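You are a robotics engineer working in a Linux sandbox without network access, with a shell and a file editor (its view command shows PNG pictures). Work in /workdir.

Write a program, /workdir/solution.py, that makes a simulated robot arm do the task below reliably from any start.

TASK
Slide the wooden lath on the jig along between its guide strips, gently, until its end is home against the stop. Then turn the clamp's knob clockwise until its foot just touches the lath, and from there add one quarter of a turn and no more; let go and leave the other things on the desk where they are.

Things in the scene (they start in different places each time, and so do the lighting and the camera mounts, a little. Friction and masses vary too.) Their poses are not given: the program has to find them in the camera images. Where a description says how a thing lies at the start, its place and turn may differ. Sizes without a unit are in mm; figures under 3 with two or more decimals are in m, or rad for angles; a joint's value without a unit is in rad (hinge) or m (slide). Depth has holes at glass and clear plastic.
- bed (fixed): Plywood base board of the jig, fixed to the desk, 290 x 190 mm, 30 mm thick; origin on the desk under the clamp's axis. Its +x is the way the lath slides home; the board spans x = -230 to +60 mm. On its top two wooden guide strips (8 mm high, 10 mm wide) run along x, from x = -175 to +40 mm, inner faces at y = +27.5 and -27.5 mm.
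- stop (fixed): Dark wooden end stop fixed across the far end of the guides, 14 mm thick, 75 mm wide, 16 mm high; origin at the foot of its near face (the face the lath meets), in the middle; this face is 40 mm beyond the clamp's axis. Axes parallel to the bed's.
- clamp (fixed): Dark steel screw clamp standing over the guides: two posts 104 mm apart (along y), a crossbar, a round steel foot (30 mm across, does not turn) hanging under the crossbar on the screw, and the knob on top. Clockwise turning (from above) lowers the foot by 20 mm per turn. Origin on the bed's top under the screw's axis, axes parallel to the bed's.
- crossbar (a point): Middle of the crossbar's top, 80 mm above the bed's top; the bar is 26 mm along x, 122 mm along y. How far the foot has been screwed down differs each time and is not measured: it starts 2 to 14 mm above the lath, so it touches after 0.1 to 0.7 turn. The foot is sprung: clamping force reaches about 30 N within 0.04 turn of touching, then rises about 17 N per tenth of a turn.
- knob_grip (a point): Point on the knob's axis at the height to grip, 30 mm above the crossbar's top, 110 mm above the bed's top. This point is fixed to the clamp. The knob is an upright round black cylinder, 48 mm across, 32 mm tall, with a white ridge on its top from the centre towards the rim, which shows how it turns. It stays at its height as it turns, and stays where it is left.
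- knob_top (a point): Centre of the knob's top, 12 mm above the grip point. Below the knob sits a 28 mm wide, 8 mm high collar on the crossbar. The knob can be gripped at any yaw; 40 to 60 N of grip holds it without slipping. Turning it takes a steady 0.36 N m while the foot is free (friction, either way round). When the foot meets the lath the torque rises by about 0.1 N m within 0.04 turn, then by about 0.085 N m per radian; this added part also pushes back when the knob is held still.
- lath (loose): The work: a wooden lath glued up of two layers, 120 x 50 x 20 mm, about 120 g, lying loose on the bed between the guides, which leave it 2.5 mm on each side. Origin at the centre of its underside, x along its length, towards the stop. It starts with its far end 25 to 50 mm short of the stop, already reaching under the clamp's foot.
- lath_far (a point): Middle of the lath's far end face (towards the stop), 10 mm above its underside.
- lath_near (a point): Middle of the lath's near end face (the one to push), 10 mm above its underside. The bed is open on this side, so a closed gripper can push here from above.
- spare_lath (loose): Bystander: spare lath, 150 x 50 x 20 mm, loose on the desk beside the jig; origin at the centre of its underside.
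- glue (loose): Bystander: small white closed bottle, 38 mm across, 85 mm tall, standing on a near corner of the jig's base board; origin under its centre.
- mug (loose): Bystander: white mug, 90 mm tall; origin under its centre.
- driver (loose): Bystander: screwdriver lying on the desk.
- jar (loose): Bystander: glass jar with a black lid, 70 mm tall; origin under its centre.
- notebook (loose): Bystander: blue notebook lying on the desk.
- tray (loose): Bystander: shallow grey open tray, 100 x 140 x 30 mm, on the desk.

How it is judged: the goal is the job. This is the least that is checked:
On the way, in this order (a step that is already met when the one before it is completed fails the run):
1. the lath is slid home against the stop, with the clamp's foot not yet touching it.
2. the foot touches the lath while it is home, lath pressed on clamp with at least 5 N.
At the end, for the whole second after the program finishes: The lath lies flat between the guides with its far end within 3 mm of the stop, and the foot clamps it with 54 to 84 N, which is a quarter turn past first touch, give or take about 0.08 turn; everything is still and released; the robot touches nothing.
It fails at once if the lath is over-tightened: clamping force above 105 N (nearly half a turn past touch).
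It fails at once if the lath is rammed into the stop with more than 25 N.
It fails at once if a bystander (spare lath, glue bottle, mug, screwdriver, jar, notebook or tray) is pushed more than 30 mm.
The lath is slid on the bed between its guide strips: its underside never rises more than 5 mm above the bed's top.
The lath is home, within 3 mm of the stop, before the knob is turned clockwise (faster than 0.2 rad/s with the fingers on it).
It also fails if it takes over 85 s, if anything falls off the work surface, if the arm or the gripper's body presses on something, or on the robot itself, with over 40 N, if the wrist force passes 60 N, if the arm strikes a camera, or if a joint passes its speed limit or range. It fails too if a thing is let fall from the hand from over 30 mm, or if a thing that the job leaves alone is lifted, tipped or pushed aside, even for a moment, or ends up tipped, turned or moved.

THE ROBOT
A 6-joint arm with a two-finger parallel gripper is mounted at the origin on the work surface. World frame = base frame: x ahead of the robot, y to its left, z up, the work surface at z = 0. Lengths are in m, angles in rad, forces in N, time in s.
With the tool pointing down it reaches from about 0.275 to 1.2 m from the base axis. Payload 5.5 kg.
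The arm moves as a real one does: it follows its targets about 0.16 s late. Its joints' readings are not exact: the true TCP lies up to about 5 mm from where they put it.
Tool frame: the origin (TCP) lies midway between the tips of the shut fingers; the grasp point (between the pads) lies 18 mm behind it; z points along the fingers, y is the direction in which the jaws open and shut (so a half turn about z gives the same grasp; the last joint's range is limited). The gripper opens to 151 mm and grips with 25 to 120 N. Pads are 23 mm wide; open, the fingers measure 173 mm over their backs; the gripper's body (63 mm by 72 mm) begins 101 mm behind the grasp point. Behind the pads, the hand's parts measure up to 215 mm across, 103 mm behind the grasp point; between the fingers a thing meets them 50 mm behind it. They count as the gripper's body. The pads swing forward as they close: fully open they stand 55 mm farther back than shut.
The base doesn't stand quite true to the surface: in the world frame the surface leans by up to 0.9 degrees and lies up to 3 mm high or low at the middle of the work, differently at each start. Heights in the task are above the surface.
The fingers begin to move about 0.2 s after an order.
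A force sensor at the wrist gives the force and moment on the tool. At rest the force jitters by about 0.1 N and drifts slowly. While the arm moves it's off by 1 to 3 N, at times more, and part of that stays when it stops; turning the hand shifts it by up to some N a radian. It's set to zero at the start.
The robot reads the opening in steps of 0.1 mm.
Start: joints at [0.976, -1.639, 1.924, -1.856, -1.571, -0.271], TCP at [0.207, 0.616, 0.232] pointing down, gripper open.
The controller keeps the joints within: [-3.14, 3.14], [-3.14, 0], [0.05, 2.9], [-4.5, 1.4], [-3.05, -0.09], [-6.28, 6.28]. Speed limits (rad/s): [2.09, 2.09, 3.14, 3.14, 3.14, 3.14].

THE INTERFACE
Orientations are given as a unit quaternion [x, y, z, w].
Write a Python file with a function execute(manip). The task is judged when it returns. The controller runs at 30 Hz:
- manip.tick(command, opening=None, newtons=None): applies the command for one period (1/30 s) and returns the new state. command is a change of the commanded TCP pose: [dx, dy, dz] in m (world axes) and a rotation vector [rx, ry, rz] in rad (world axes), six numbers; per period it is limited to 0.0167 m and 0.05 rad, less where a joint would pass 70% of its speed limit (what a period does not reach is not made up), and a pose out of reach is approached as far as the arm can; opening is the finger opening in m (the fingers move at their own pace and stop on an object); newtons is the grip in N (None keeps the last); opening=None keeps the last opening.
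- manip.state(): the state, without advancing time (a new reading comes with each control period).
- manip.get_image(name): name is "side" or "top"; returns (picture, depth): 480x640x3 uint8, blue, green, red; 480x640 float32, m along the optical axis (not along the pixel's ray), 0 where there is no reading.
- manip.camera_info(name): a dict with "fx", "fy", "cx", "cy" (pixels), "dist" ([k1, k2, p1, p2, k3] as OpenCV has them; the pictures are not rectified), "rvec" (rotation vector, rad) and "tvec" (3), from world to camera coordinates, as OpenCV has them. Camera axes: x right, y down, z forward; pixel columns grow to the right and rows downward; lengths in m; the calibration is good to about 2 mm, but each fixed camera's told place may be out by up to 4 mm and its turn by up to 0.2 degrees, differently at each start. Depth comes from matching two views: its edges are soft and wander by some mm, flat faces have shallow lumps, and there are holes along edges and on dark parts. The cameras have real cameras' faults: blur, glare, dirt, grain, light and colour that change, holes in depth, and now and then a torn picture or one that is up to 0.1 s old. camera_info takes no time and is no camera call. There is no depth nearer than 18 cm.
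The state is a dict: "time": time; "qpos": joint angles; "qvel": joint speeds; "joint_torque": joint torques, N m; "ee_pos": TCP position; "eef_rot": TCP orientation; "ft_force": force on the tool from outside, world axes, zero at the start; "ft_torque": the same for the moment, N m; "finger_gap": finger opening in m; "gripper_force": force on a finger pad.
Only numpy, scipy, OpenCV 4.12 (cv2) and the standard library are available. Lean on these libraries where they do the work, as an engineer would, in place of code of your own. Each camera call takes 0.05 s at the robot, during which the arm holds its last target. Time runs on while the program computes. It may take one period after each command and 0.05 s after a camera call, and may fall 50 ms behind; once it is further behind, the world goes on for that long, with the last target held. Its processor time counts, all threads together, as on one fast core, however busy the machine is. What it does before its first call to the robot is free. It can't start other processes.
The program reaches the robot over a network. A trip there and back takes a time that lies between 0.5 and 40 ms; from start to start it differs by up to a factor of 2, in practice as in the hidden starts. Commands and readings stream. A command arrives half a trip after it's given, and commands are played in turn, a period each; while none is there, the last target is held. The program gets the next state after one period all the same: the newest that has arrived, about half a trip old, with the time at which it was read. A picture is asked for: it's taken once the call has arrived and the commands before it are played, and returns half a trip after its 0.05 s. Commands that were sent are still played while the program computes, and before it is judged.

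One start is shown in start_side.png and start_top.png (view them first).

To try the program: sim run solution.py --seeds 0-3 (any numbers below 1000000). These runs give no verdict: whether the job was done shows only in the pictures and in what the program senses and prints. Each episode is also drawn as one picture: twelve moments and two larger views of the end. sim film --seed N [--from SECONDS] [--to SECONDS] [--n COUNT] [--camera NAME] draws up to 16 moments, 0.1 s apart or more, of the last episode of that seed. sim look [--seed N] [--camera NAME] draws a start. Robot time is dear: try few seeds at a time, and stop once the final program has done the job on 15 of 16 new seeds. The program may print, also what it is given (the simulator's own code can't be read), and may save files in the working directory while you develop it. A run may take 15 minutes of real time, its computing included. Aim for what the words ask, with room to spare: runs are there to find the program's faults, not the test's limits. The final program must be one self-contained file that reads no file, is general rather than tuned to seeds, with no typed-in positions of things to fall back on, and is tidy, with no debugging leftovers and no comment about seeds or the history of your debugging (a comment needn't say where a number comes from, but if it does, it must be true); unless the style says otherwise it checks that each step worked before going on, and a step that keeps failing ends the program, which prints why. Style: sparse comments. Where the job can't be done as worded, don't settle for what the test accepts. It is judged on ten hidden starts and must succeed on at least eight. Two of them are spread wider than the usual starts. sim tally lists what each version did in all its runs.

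View /workdir/start_side.png

View /workdir/start_top.png

```bash
cd /workdir; ls -la; sim --help; sim run --help; sim look --help; nproc; python3 -V
```

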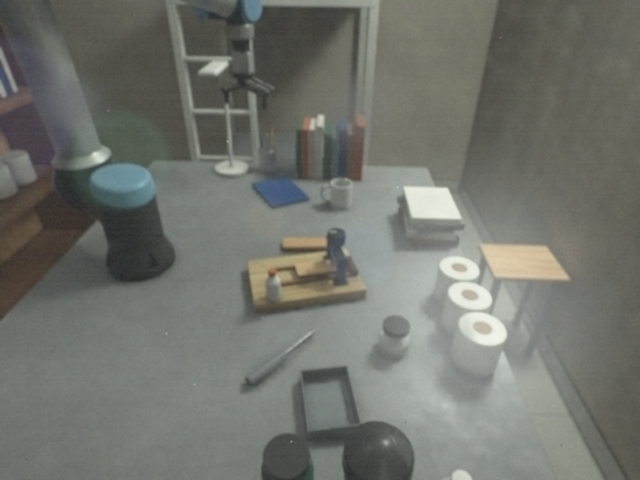

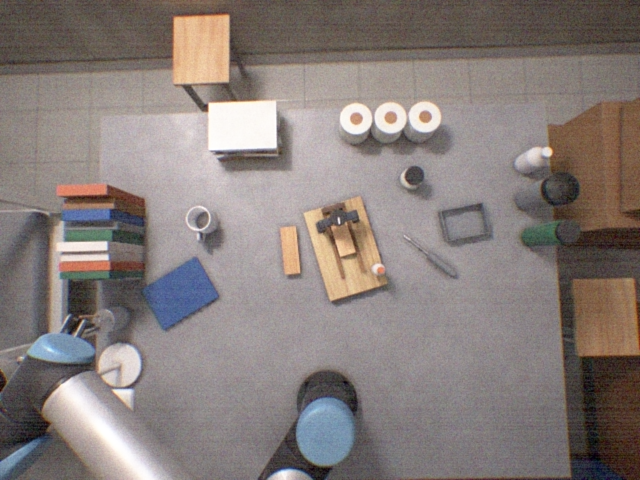

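```text
total 816
drwxr-xr-x  3 agent agent   4096 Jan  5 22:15 .
drwxr-xr-x 23 root  root    4096 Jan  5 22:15 ..
drwxr-xr-x  2 agent agent   4096 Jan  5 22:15 pics
-rw-r--r--  1 agent agent 310469 Jan  1  1970 start_side.png
-rw-r--r--  1 agent agent 510141 Jan  1  1970 start_top.png
usage: sim [-h] {run,look,film,tally} ...

positional arguments:
  {run,look,film,tally}

options:
  -h, --help            show this help message and exit
usage: sim run [-h] [--seeds SEEDS] [--film] program

positional arguments:
  program

options:
  -h, --help     show this help message and exit
  --seeds SEEDS
  --film
usage: sim look [-h] [--seed SEED] [--camera CAMERA]

options:
  -h, --help       show this help message and exit
  --seed SEED
  --camera CAMERA
4
Python 3.13.15
```

```bash
cd /workdir; mkdir -p data; cat > cap.py <<'E'
import numpy as np, pickle, time
def execute(manip):
    d={'state':manip.state()}
    for n in ('top','side'):
        d[n+'_info']=manip.camera_info(n)
        d[n]=[manip.get_image(n) for _ in range(7)]
    key='%.4f'%abs(d['top_info']['tvec'][0])
    print(key,d['state'],d['top_info'],d['side_info'])
    pickle.dump(d,open('data/cap_%s.pkl'%key,'wb'))
E
time sim run cap.py --seeds 0-7; ls data pics; python3 -c "import matplotlib; print(1)"
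```

```text
seed 0: ran (2.56 s)
  peaks (forces smoothed over 0.04 s; joint_speed as a share of its limit): {'wrist_N': 0.04, 'joint_speed': 0.0}
  printed:
    0.0027 {'time': 0.0, 'qpos': array([ 0.97598948, -1.63870561,  1.9242199 , -1.8562961 , -1.5708004 ,
           -0.27102728]), 'qvel': array([ 1.09068378e-03, -6.20776046e-04, -1.73539583e-03, -1.34529946e-03,
           -1.76768266e-03,  2.91040166e-05]), 'joint_torque': array([ 2.52845248e-02, -4.13120719e+01, -4.69948133e+01, -4.51267121e+00,
           -2.47323073e-02,  5.02180088e-03]), 'ee_pos': array([0.20682101, 0.61622204, 0.23200063]), 'eef_rot': array([ 8.11834961e-01,  5.83886972e-01, -6.10702640e-06,  4.41422676e-06]), 'ft_force': array([0., 0., 0.]), 'ft_torque': array([-6.24446847e-05, -8.78616664e-04,  5.31484357e-04]), 'gripper_force': 0.0, 'finger_gap': 0.150795} {'fx': 392.58, 'fy': 392.03, 'cx': 317.79, 'cy': 239.69, 'dist': array([-0.05533,  0.06123, -0.00026,  0.00124, -0.02078]), 'rvec': array([ 2.16348946, -2.17697591,  0.09625436]), 'tvec': array([-0.00273892,  0.51881604,  1.20582607])} {'fx': 425.72, 'fy': 425.72, 'cx': 319.5, 'cy': 239.5, 'dist': array([-0.05,  0.06,  0.  ,  0.  ,  0.  ]), 'rvec': array([ 2.1280408 ,  0.05666711, -0.01845453]), 'tvec': array([-0.5137727 ,  0.07781531,  1.22159178])}
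seed 1: ran (2.56 s)
  peaks (forces smoothed over 0.04 s; joint_speed as a share of its limit): {'wrist_N': 0.03, 'joint_speed': 0.0}
  printed:
    0.0155 {'time': 0.0, 'qpos': array([ 0.97600216, -1.63869404,  1.92420243, -1.85630889, -1.57079678,
           -0.27099372]), 'qvel': array([-0.00036243,  0.00045095, -0.00228336,  0.00054317,  0.00140628,
            0.00168979]), 'joint_torque': array([-6.61909175e-01, -4.01300975e+01, -4.72167845e+01, -4.55612855e+00,
           -2.61823912e-02,  1.16145986e-02]), 'ee_pos': array([0.20682068, 0.61623831, 0.23200659]), 'eef_rot': array([ 8.11841056e-01,  5.83878498e-01,  2.03829780e-06, -5.10676694e-07]), 'ft_force': array([0., 0., 0.]), 'ft_torque': array([0.01018367, 0.00678872, 0.00383732]), 'gripper_force': 0.0, 'finger_gap': 0.150795} {'fx': 392.58, 'fy': 392.03, 'cx': 317.79, 'cy': 239.69, 'dist': array([-0.05533,  0.06123, -0.00026,  0.00124, -0.02078]), 'rvec': array([ 2.15338435, -2.1979153 ,  0.1006233 ]), 'tvec': array([0.0154965 , 0.51557439, 1.22962152])} {'fx': 425.72, 'fy': 425.72, 'cx': 319.5, 'cy': 239.5, 'dist': array([-0.05,  0.06,  0.  ,  0.  ,  0.  ]), 'rvec': array([ 2.15112194,  0.01168009, -0.05559902]), 'tvec': array([-0.50724006,  0.10406463,  1.22153335])}
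seed 2: ran (2.42 s)
  peaks (forces smoothed over 0.04 s; joint_speed as a share of its limit): {'wrist_N': 0.05, 'joint_speed': 0.0}
  printed:
    0.0144 {'time': 0.0, 'qpos': array([ 0.97601913, -1.63869351,  1.92421052, -1.85629735, -1.57081076,
           -0.27098339]), 'qvel': array([-0.00046987, -0.00085556,  0.00116662,  0.0007293 ,  0.00131608,
           -0.00165614]), 'joint_torque': array([ 1.91617000e-01, -4.16143781e+01, -4.69419124e+01, -4.50255944e+00,
           -1.93770672e-02, -8.90836209e-03]), 'ee_pos': array([0.20680974, 0.61623113, 0.23199947]), 'eef_rot': array([ 8.11839115e-01,  5.83881196e-01, -5.00976716e-06,  9.52982392e-06]), 'ft_force': array([0., 0., 0.]), 'ft_torque': array([-0.00015633,  0.00147946,  0.00111565]), 'gripper_force': 0.0, 'finger_gap': 0.150795} {'fx': 392.58, 'fy': 392.03, 'cx': 317.79, 'cy': 239.69, 'dist': array([-0.05533,  0.06123, -0.00026,  0.00124, -0.02078]), 'rvec': array([ 2.19159712, -2.16277704,  0.12669501]), 'tvec': array([-0.01442279,  0.51846977,  1.22807712])} {'fx': 425.72, 'fy': 425.72, 'cx': 319.5, 'cy': 239.5, 'dist': array([-0.05,  0.06,  0.  ,  0.  ,  0.  ]), 'rvec': array([ 2.16645016,  0.04483565, -0.0058922 ]), 'tvec': array([-0.52411223,  0.06847282,  1.22238102])}
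seed 3: ran (2.56 s)
  peaks (forces smoothed over 0.04 s; joint_speed as a share of its limit): {'wrist_N': 0.03, 'joint_speed': 0.0}
  printed:
    0.0110 {'time': 0.0, 'qpos': array([ 0.97600705, -1.63869579,  1.92419781, -1.85629876, -1.57077967,
           -0.27100026]), 'qvel': array([-9.62053327e-04,  1.16882821e-03, -9.58706938e-05,  1.23251538e-03,
           -1.38852461e-03, -9.98945580e-04]), 'joint_torque': array([ 7.96843590e-01, -4.17809244e+01, -4.69124906e+01, -4.48237940e+00,
            2.89274267e-02, -1.69539870e-03]), 'ee_pos': array([0.20681113, 0.61624187, 0.23200955]), 'eef_rot': array([ 8.11837717e-01,  5.83883140e-01, -2.68342194e-06, -7.88568871e-06]), 'ft_force': array([0., 0., 0.]), 'ft_torque': array([-0.00801704,  0.00125569,  0.00611159]), 'gripper_force': 0.0, 'finger_gap': 0.150795} {'fx': 392.58, 'fy': 392.03, 'cx': 317.79, 'cy': 239.69, 'dist': array([-0.05533,  0.06123, -0.00026,  0.00124, -0.02078]), 'rvec': array([ 2.19606508, -2.14632389,  0.07584451]), 'tvec': array([0.01101702, 0.49714281, 1.2323083 ])} {'fx': 425.72, 'fy': 425.72, 'cx': 319.5, 'cy': 239.5, 'dist': array([-0.05,  0.06,  0.  ,  0.  ,  0.  ]), 'rvec': array([ 2.13809111e+00,  5.91305390e-02, -3.64418354e-04]), 'tvec': array([-0.49863603,  0.07453054,  1.19396183])}
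seed 4: ran (2.56 s)
  peaks (forces smoothed over 0.04 s; joint_speed as a share of its limit): {'wrist_N': 0.04, 'joint_speed': 0.0}
  printed:
    0.0106 {'time': 0.0, 'qpos': array([ 0.97600532, -1.63869339,  1.92420685, -1.85628844, -1.57079419,
           -0.2710012 ]), 'qvel': array([-0.00056768,  0.00068022, -0.0007233 , -0.00107352, -0.00086146,
            0.00060259]), 'joint_torque': array([-4.88455717e-01, -4.01981071e+01, -4.72196271e+01, -4.55180377e+00,
           -3.73725497e-02, -6.78066899e-03]), 'ee_pos': array([0.20681193, 0.61623074, 0.23200077]), 'eef_rot': array([ 8.11837950e-01,  5.83882816e-01, -1.03845131e-05,  2.68355837e-06]), 'ft_force': array([0., 0., 0.]), 'ft_torque': array([ 0.00142216, -0.00265991,  0.01244708]), 'gripper_force': 0.0, 'finger_gap': 0.150795} {'fx': 392.58, 'fy': 392.03, 'cx': 317.79, 'cy': 239.69, 'dist': array([-0.05533,  0.06123, -0.00026,  0.00124, -0.02078]), 'rvec': array([ 2.17802064, -2.14823866,  0.09221634]), 'tvec': array([0.01056814, 0.52515488, 1.22966516])} {'fx': 425.72, 'fy': 425.72, 'cx': 319.5, 'cy': 239.5, 'dist': array([-0.05,  0.06,  0.  ,  0.  ,  0.  ]), 'rvec': array([ 2.14876984,  0.08881296, -0.05933829]), 'tvec': array([-0.48232201,  0.07859685,  1.27093205])}
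seed 5: ran (2.56 s)
  peaks (forces smoothed over 0.04 s; joint_speed as a share of its limit): {'wrist_N': 0.03, 'joint_speed': 0.0}
  printed:
    0.0033 {'time': 0.0, 'qpos': array([ 0.97600801, -1.63870687,  1.92420353, -1.85631806, -1.57079182,
           -0.27101709]), 'qvel': array([ 3.94533856e-04,  2.19234195e-03, -1.01604765e-03, -1.63934394e-03,
            8.01264661e-04, -6.24677470e-05]), 'joint_torque': array([ 4.87328910e-02, -4.16815604e+01, -4.69476422e+01, -4.49007604e+00,
           -4.59358098e-02,  5.70371268e-03]), 'ee_pos': array([0.20681678, 0.61624261, 0.23201499]), 'eef_rot': array([ 8.11832524e-01,  5.83890361e-01,  1.09906452e-05, -6.44413086e-06]), 'ft_force': array([0., 0., 0.]), 'ft_torque': array([-0.01197896, -0.00421313, -0.00102197]), 'gripper_force': 0.0, 'finger_gap': 0.150795} {'fx': 392.58, 'fy': 392.03, 'cx': 317.79, 'cy': 239.69, 'dist': array([-0.05533,  0.06123, -0.00026,  0.00124, -0.02078]), 'rvec': array([ 2.16257112, -2.19433072,  0.10175972]), 'tvec': array([0.00332135, 0.507186  , 1.21929893])} {'fx': 425.72, 'fy': 425.72, 'cx': 319.5, 'cy': 239.5, 'dist': array([-0.05,  0.06,  0.  ,  0.  ,  0.  ]), 'rvec': array([ 2.1241275 ,  0.01349071, -0.03750867]), 'tvec': array([-0.49724401,  0.11697344,  1.21645416])}
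seed 6: ran (2.43 s)
  peaks (forces smoothed over 0.04 s; joint_speed as a share of its limit): {'wrist_N': 0.05, 'joint_speed': 0.0}
  printed:
    0.0109 {'time': 0.0, 'qpos': array([ 0.97598834, -1.63870903,  1.92420312, -1.85630419, -1.57081488,
           -0.27098537]), 'qvel': array([-1.10350503e-03,  1.93767721e-03, -6.83223927e-05, -1.42914909e-03,
           -7.13903623e-04,  4.86170033e-04]), 'joint_torque': array([-5.63395280e-01, -4.04698430e+01, -4.71641959e+01, -4.52992058e+00,
           -2.86864069e-02,  5.58065181e-03]), 'ee_pos': array([0.20683349, 0.61622888, 0.23201494]), 'eef_rot': array([8.11847527e-01, 5.83869499e-01, 9.66340827e-06, 6.32724414e-06]), 'ft_force': array([0., 0., 0.]), 'ft_torque': array([ 0.00148164, -0.00801651,  0.00552768]), 'gripper_force': 0.0, 'finger_gap': 0.150795} {'fx': 392.58, 'fy': 392.03, 'cx': 317.79, 'cy': 239.69, 'dist': array([-0.05533,  0.06123, -0.00026,  0.00124, -0.02078]), 'rvec': array([ 2.1961975 , -2.17527083,  0.06911358]), 'tvec': array([-0.01085928,  0.52170638,  1.23210914])} {'fx': 425.72, 'fy': 425.72, 'cx': 319.5, 'cy': 239.5, 'dist': array([-0.05,  0.06,  0.  ,  0.  ,  0.  ]), 'rvec': array([ 2.1258221 ,  0.09015508, -0.02844001]), 'tvec': array([-0.49932509,  0.0854261 ,  1.23746711])}
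seed 7: ran (2.56 s)
  peaks (forces smoothed over 0.04 s; joint_speed as a share of its limit): {'wrist_N': 0.03, 'joint_speed': 0.0}
  printed:
    0.0062 {'time': 0.0, 'qpos': array([ 0.97599309, -1.63869298,  1.92420037, -1.85632291, -1.57079405,
           -0.27101312]), 'qvel': array([-7.37208836e-04,  1.69038476e-04,  2.00712585e-05,  1.51841581e-04,
            1.62539618e-03, -1.34631710e-03]), 'joint_torque': array([ 4.29602802e-01, -4.19342006e+01, -4.68869747e+01, -4.46187022e+00,
           -2.09414738e-02, -1.72675058e-02]), 'ee_pos': array([0.20682918, 0.61624269, 0.23200898]), 'eef_rot': array([ 8.11838040e-01,  5.83882691e-01,  8.61449878e-06, -4.38109461e-06]), 'ft_force': array([0., 0., 0.]), 'ft_torque': array([ 0.00944685, -0.00329277, -0.00872232]), 'gripper_force': 0.0, 'finger_gap': 0.150795} {'fx': 392.58, 'fy': 392.03, 'cx': 317.79, 'cy': 239.69, 'dist': array([-0.05533,  0.06123, -0.00026,  0.00124, -0.02078]), 'rvec': array([ 2.17826802, -2.12108157,  0.09240003]), 'tvec': array([0.00622645, 0.51665327, 1.20199929])} {'fx': 425.72, 'fy': 425.72, 'cx': 319.5, 'cy': 239.5, 'dist': array([-0.05,  0.06,  0.  ,  0.  ,  0.  ]), 'rvec': array([ 2.13893536,  0.02029734, -0.03631546]), 'tvec': array([-0.48995536,  0.09006453,  1.23467394])}
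8 run
data:
cap_0.0027.pkl
cap_0.0033.pkl
cap_0.0062.pkl
cap_0.0106.pkl
cap_0.0109.pkl
cap_0.0110.pkl
cap_0.0144.pkl
cap_0.0155.pkl

pics:

real	0m25.275s
user	0m0.013s
sys	0m0.023s
Traceback (most recent call last):
  File "<string>", line 1, in <module>
    import matplotlib; print(1)
    ^^^^^^^^^^^^^^^^^
ModuleNotFoundError: No module named 'matplotlib'
```

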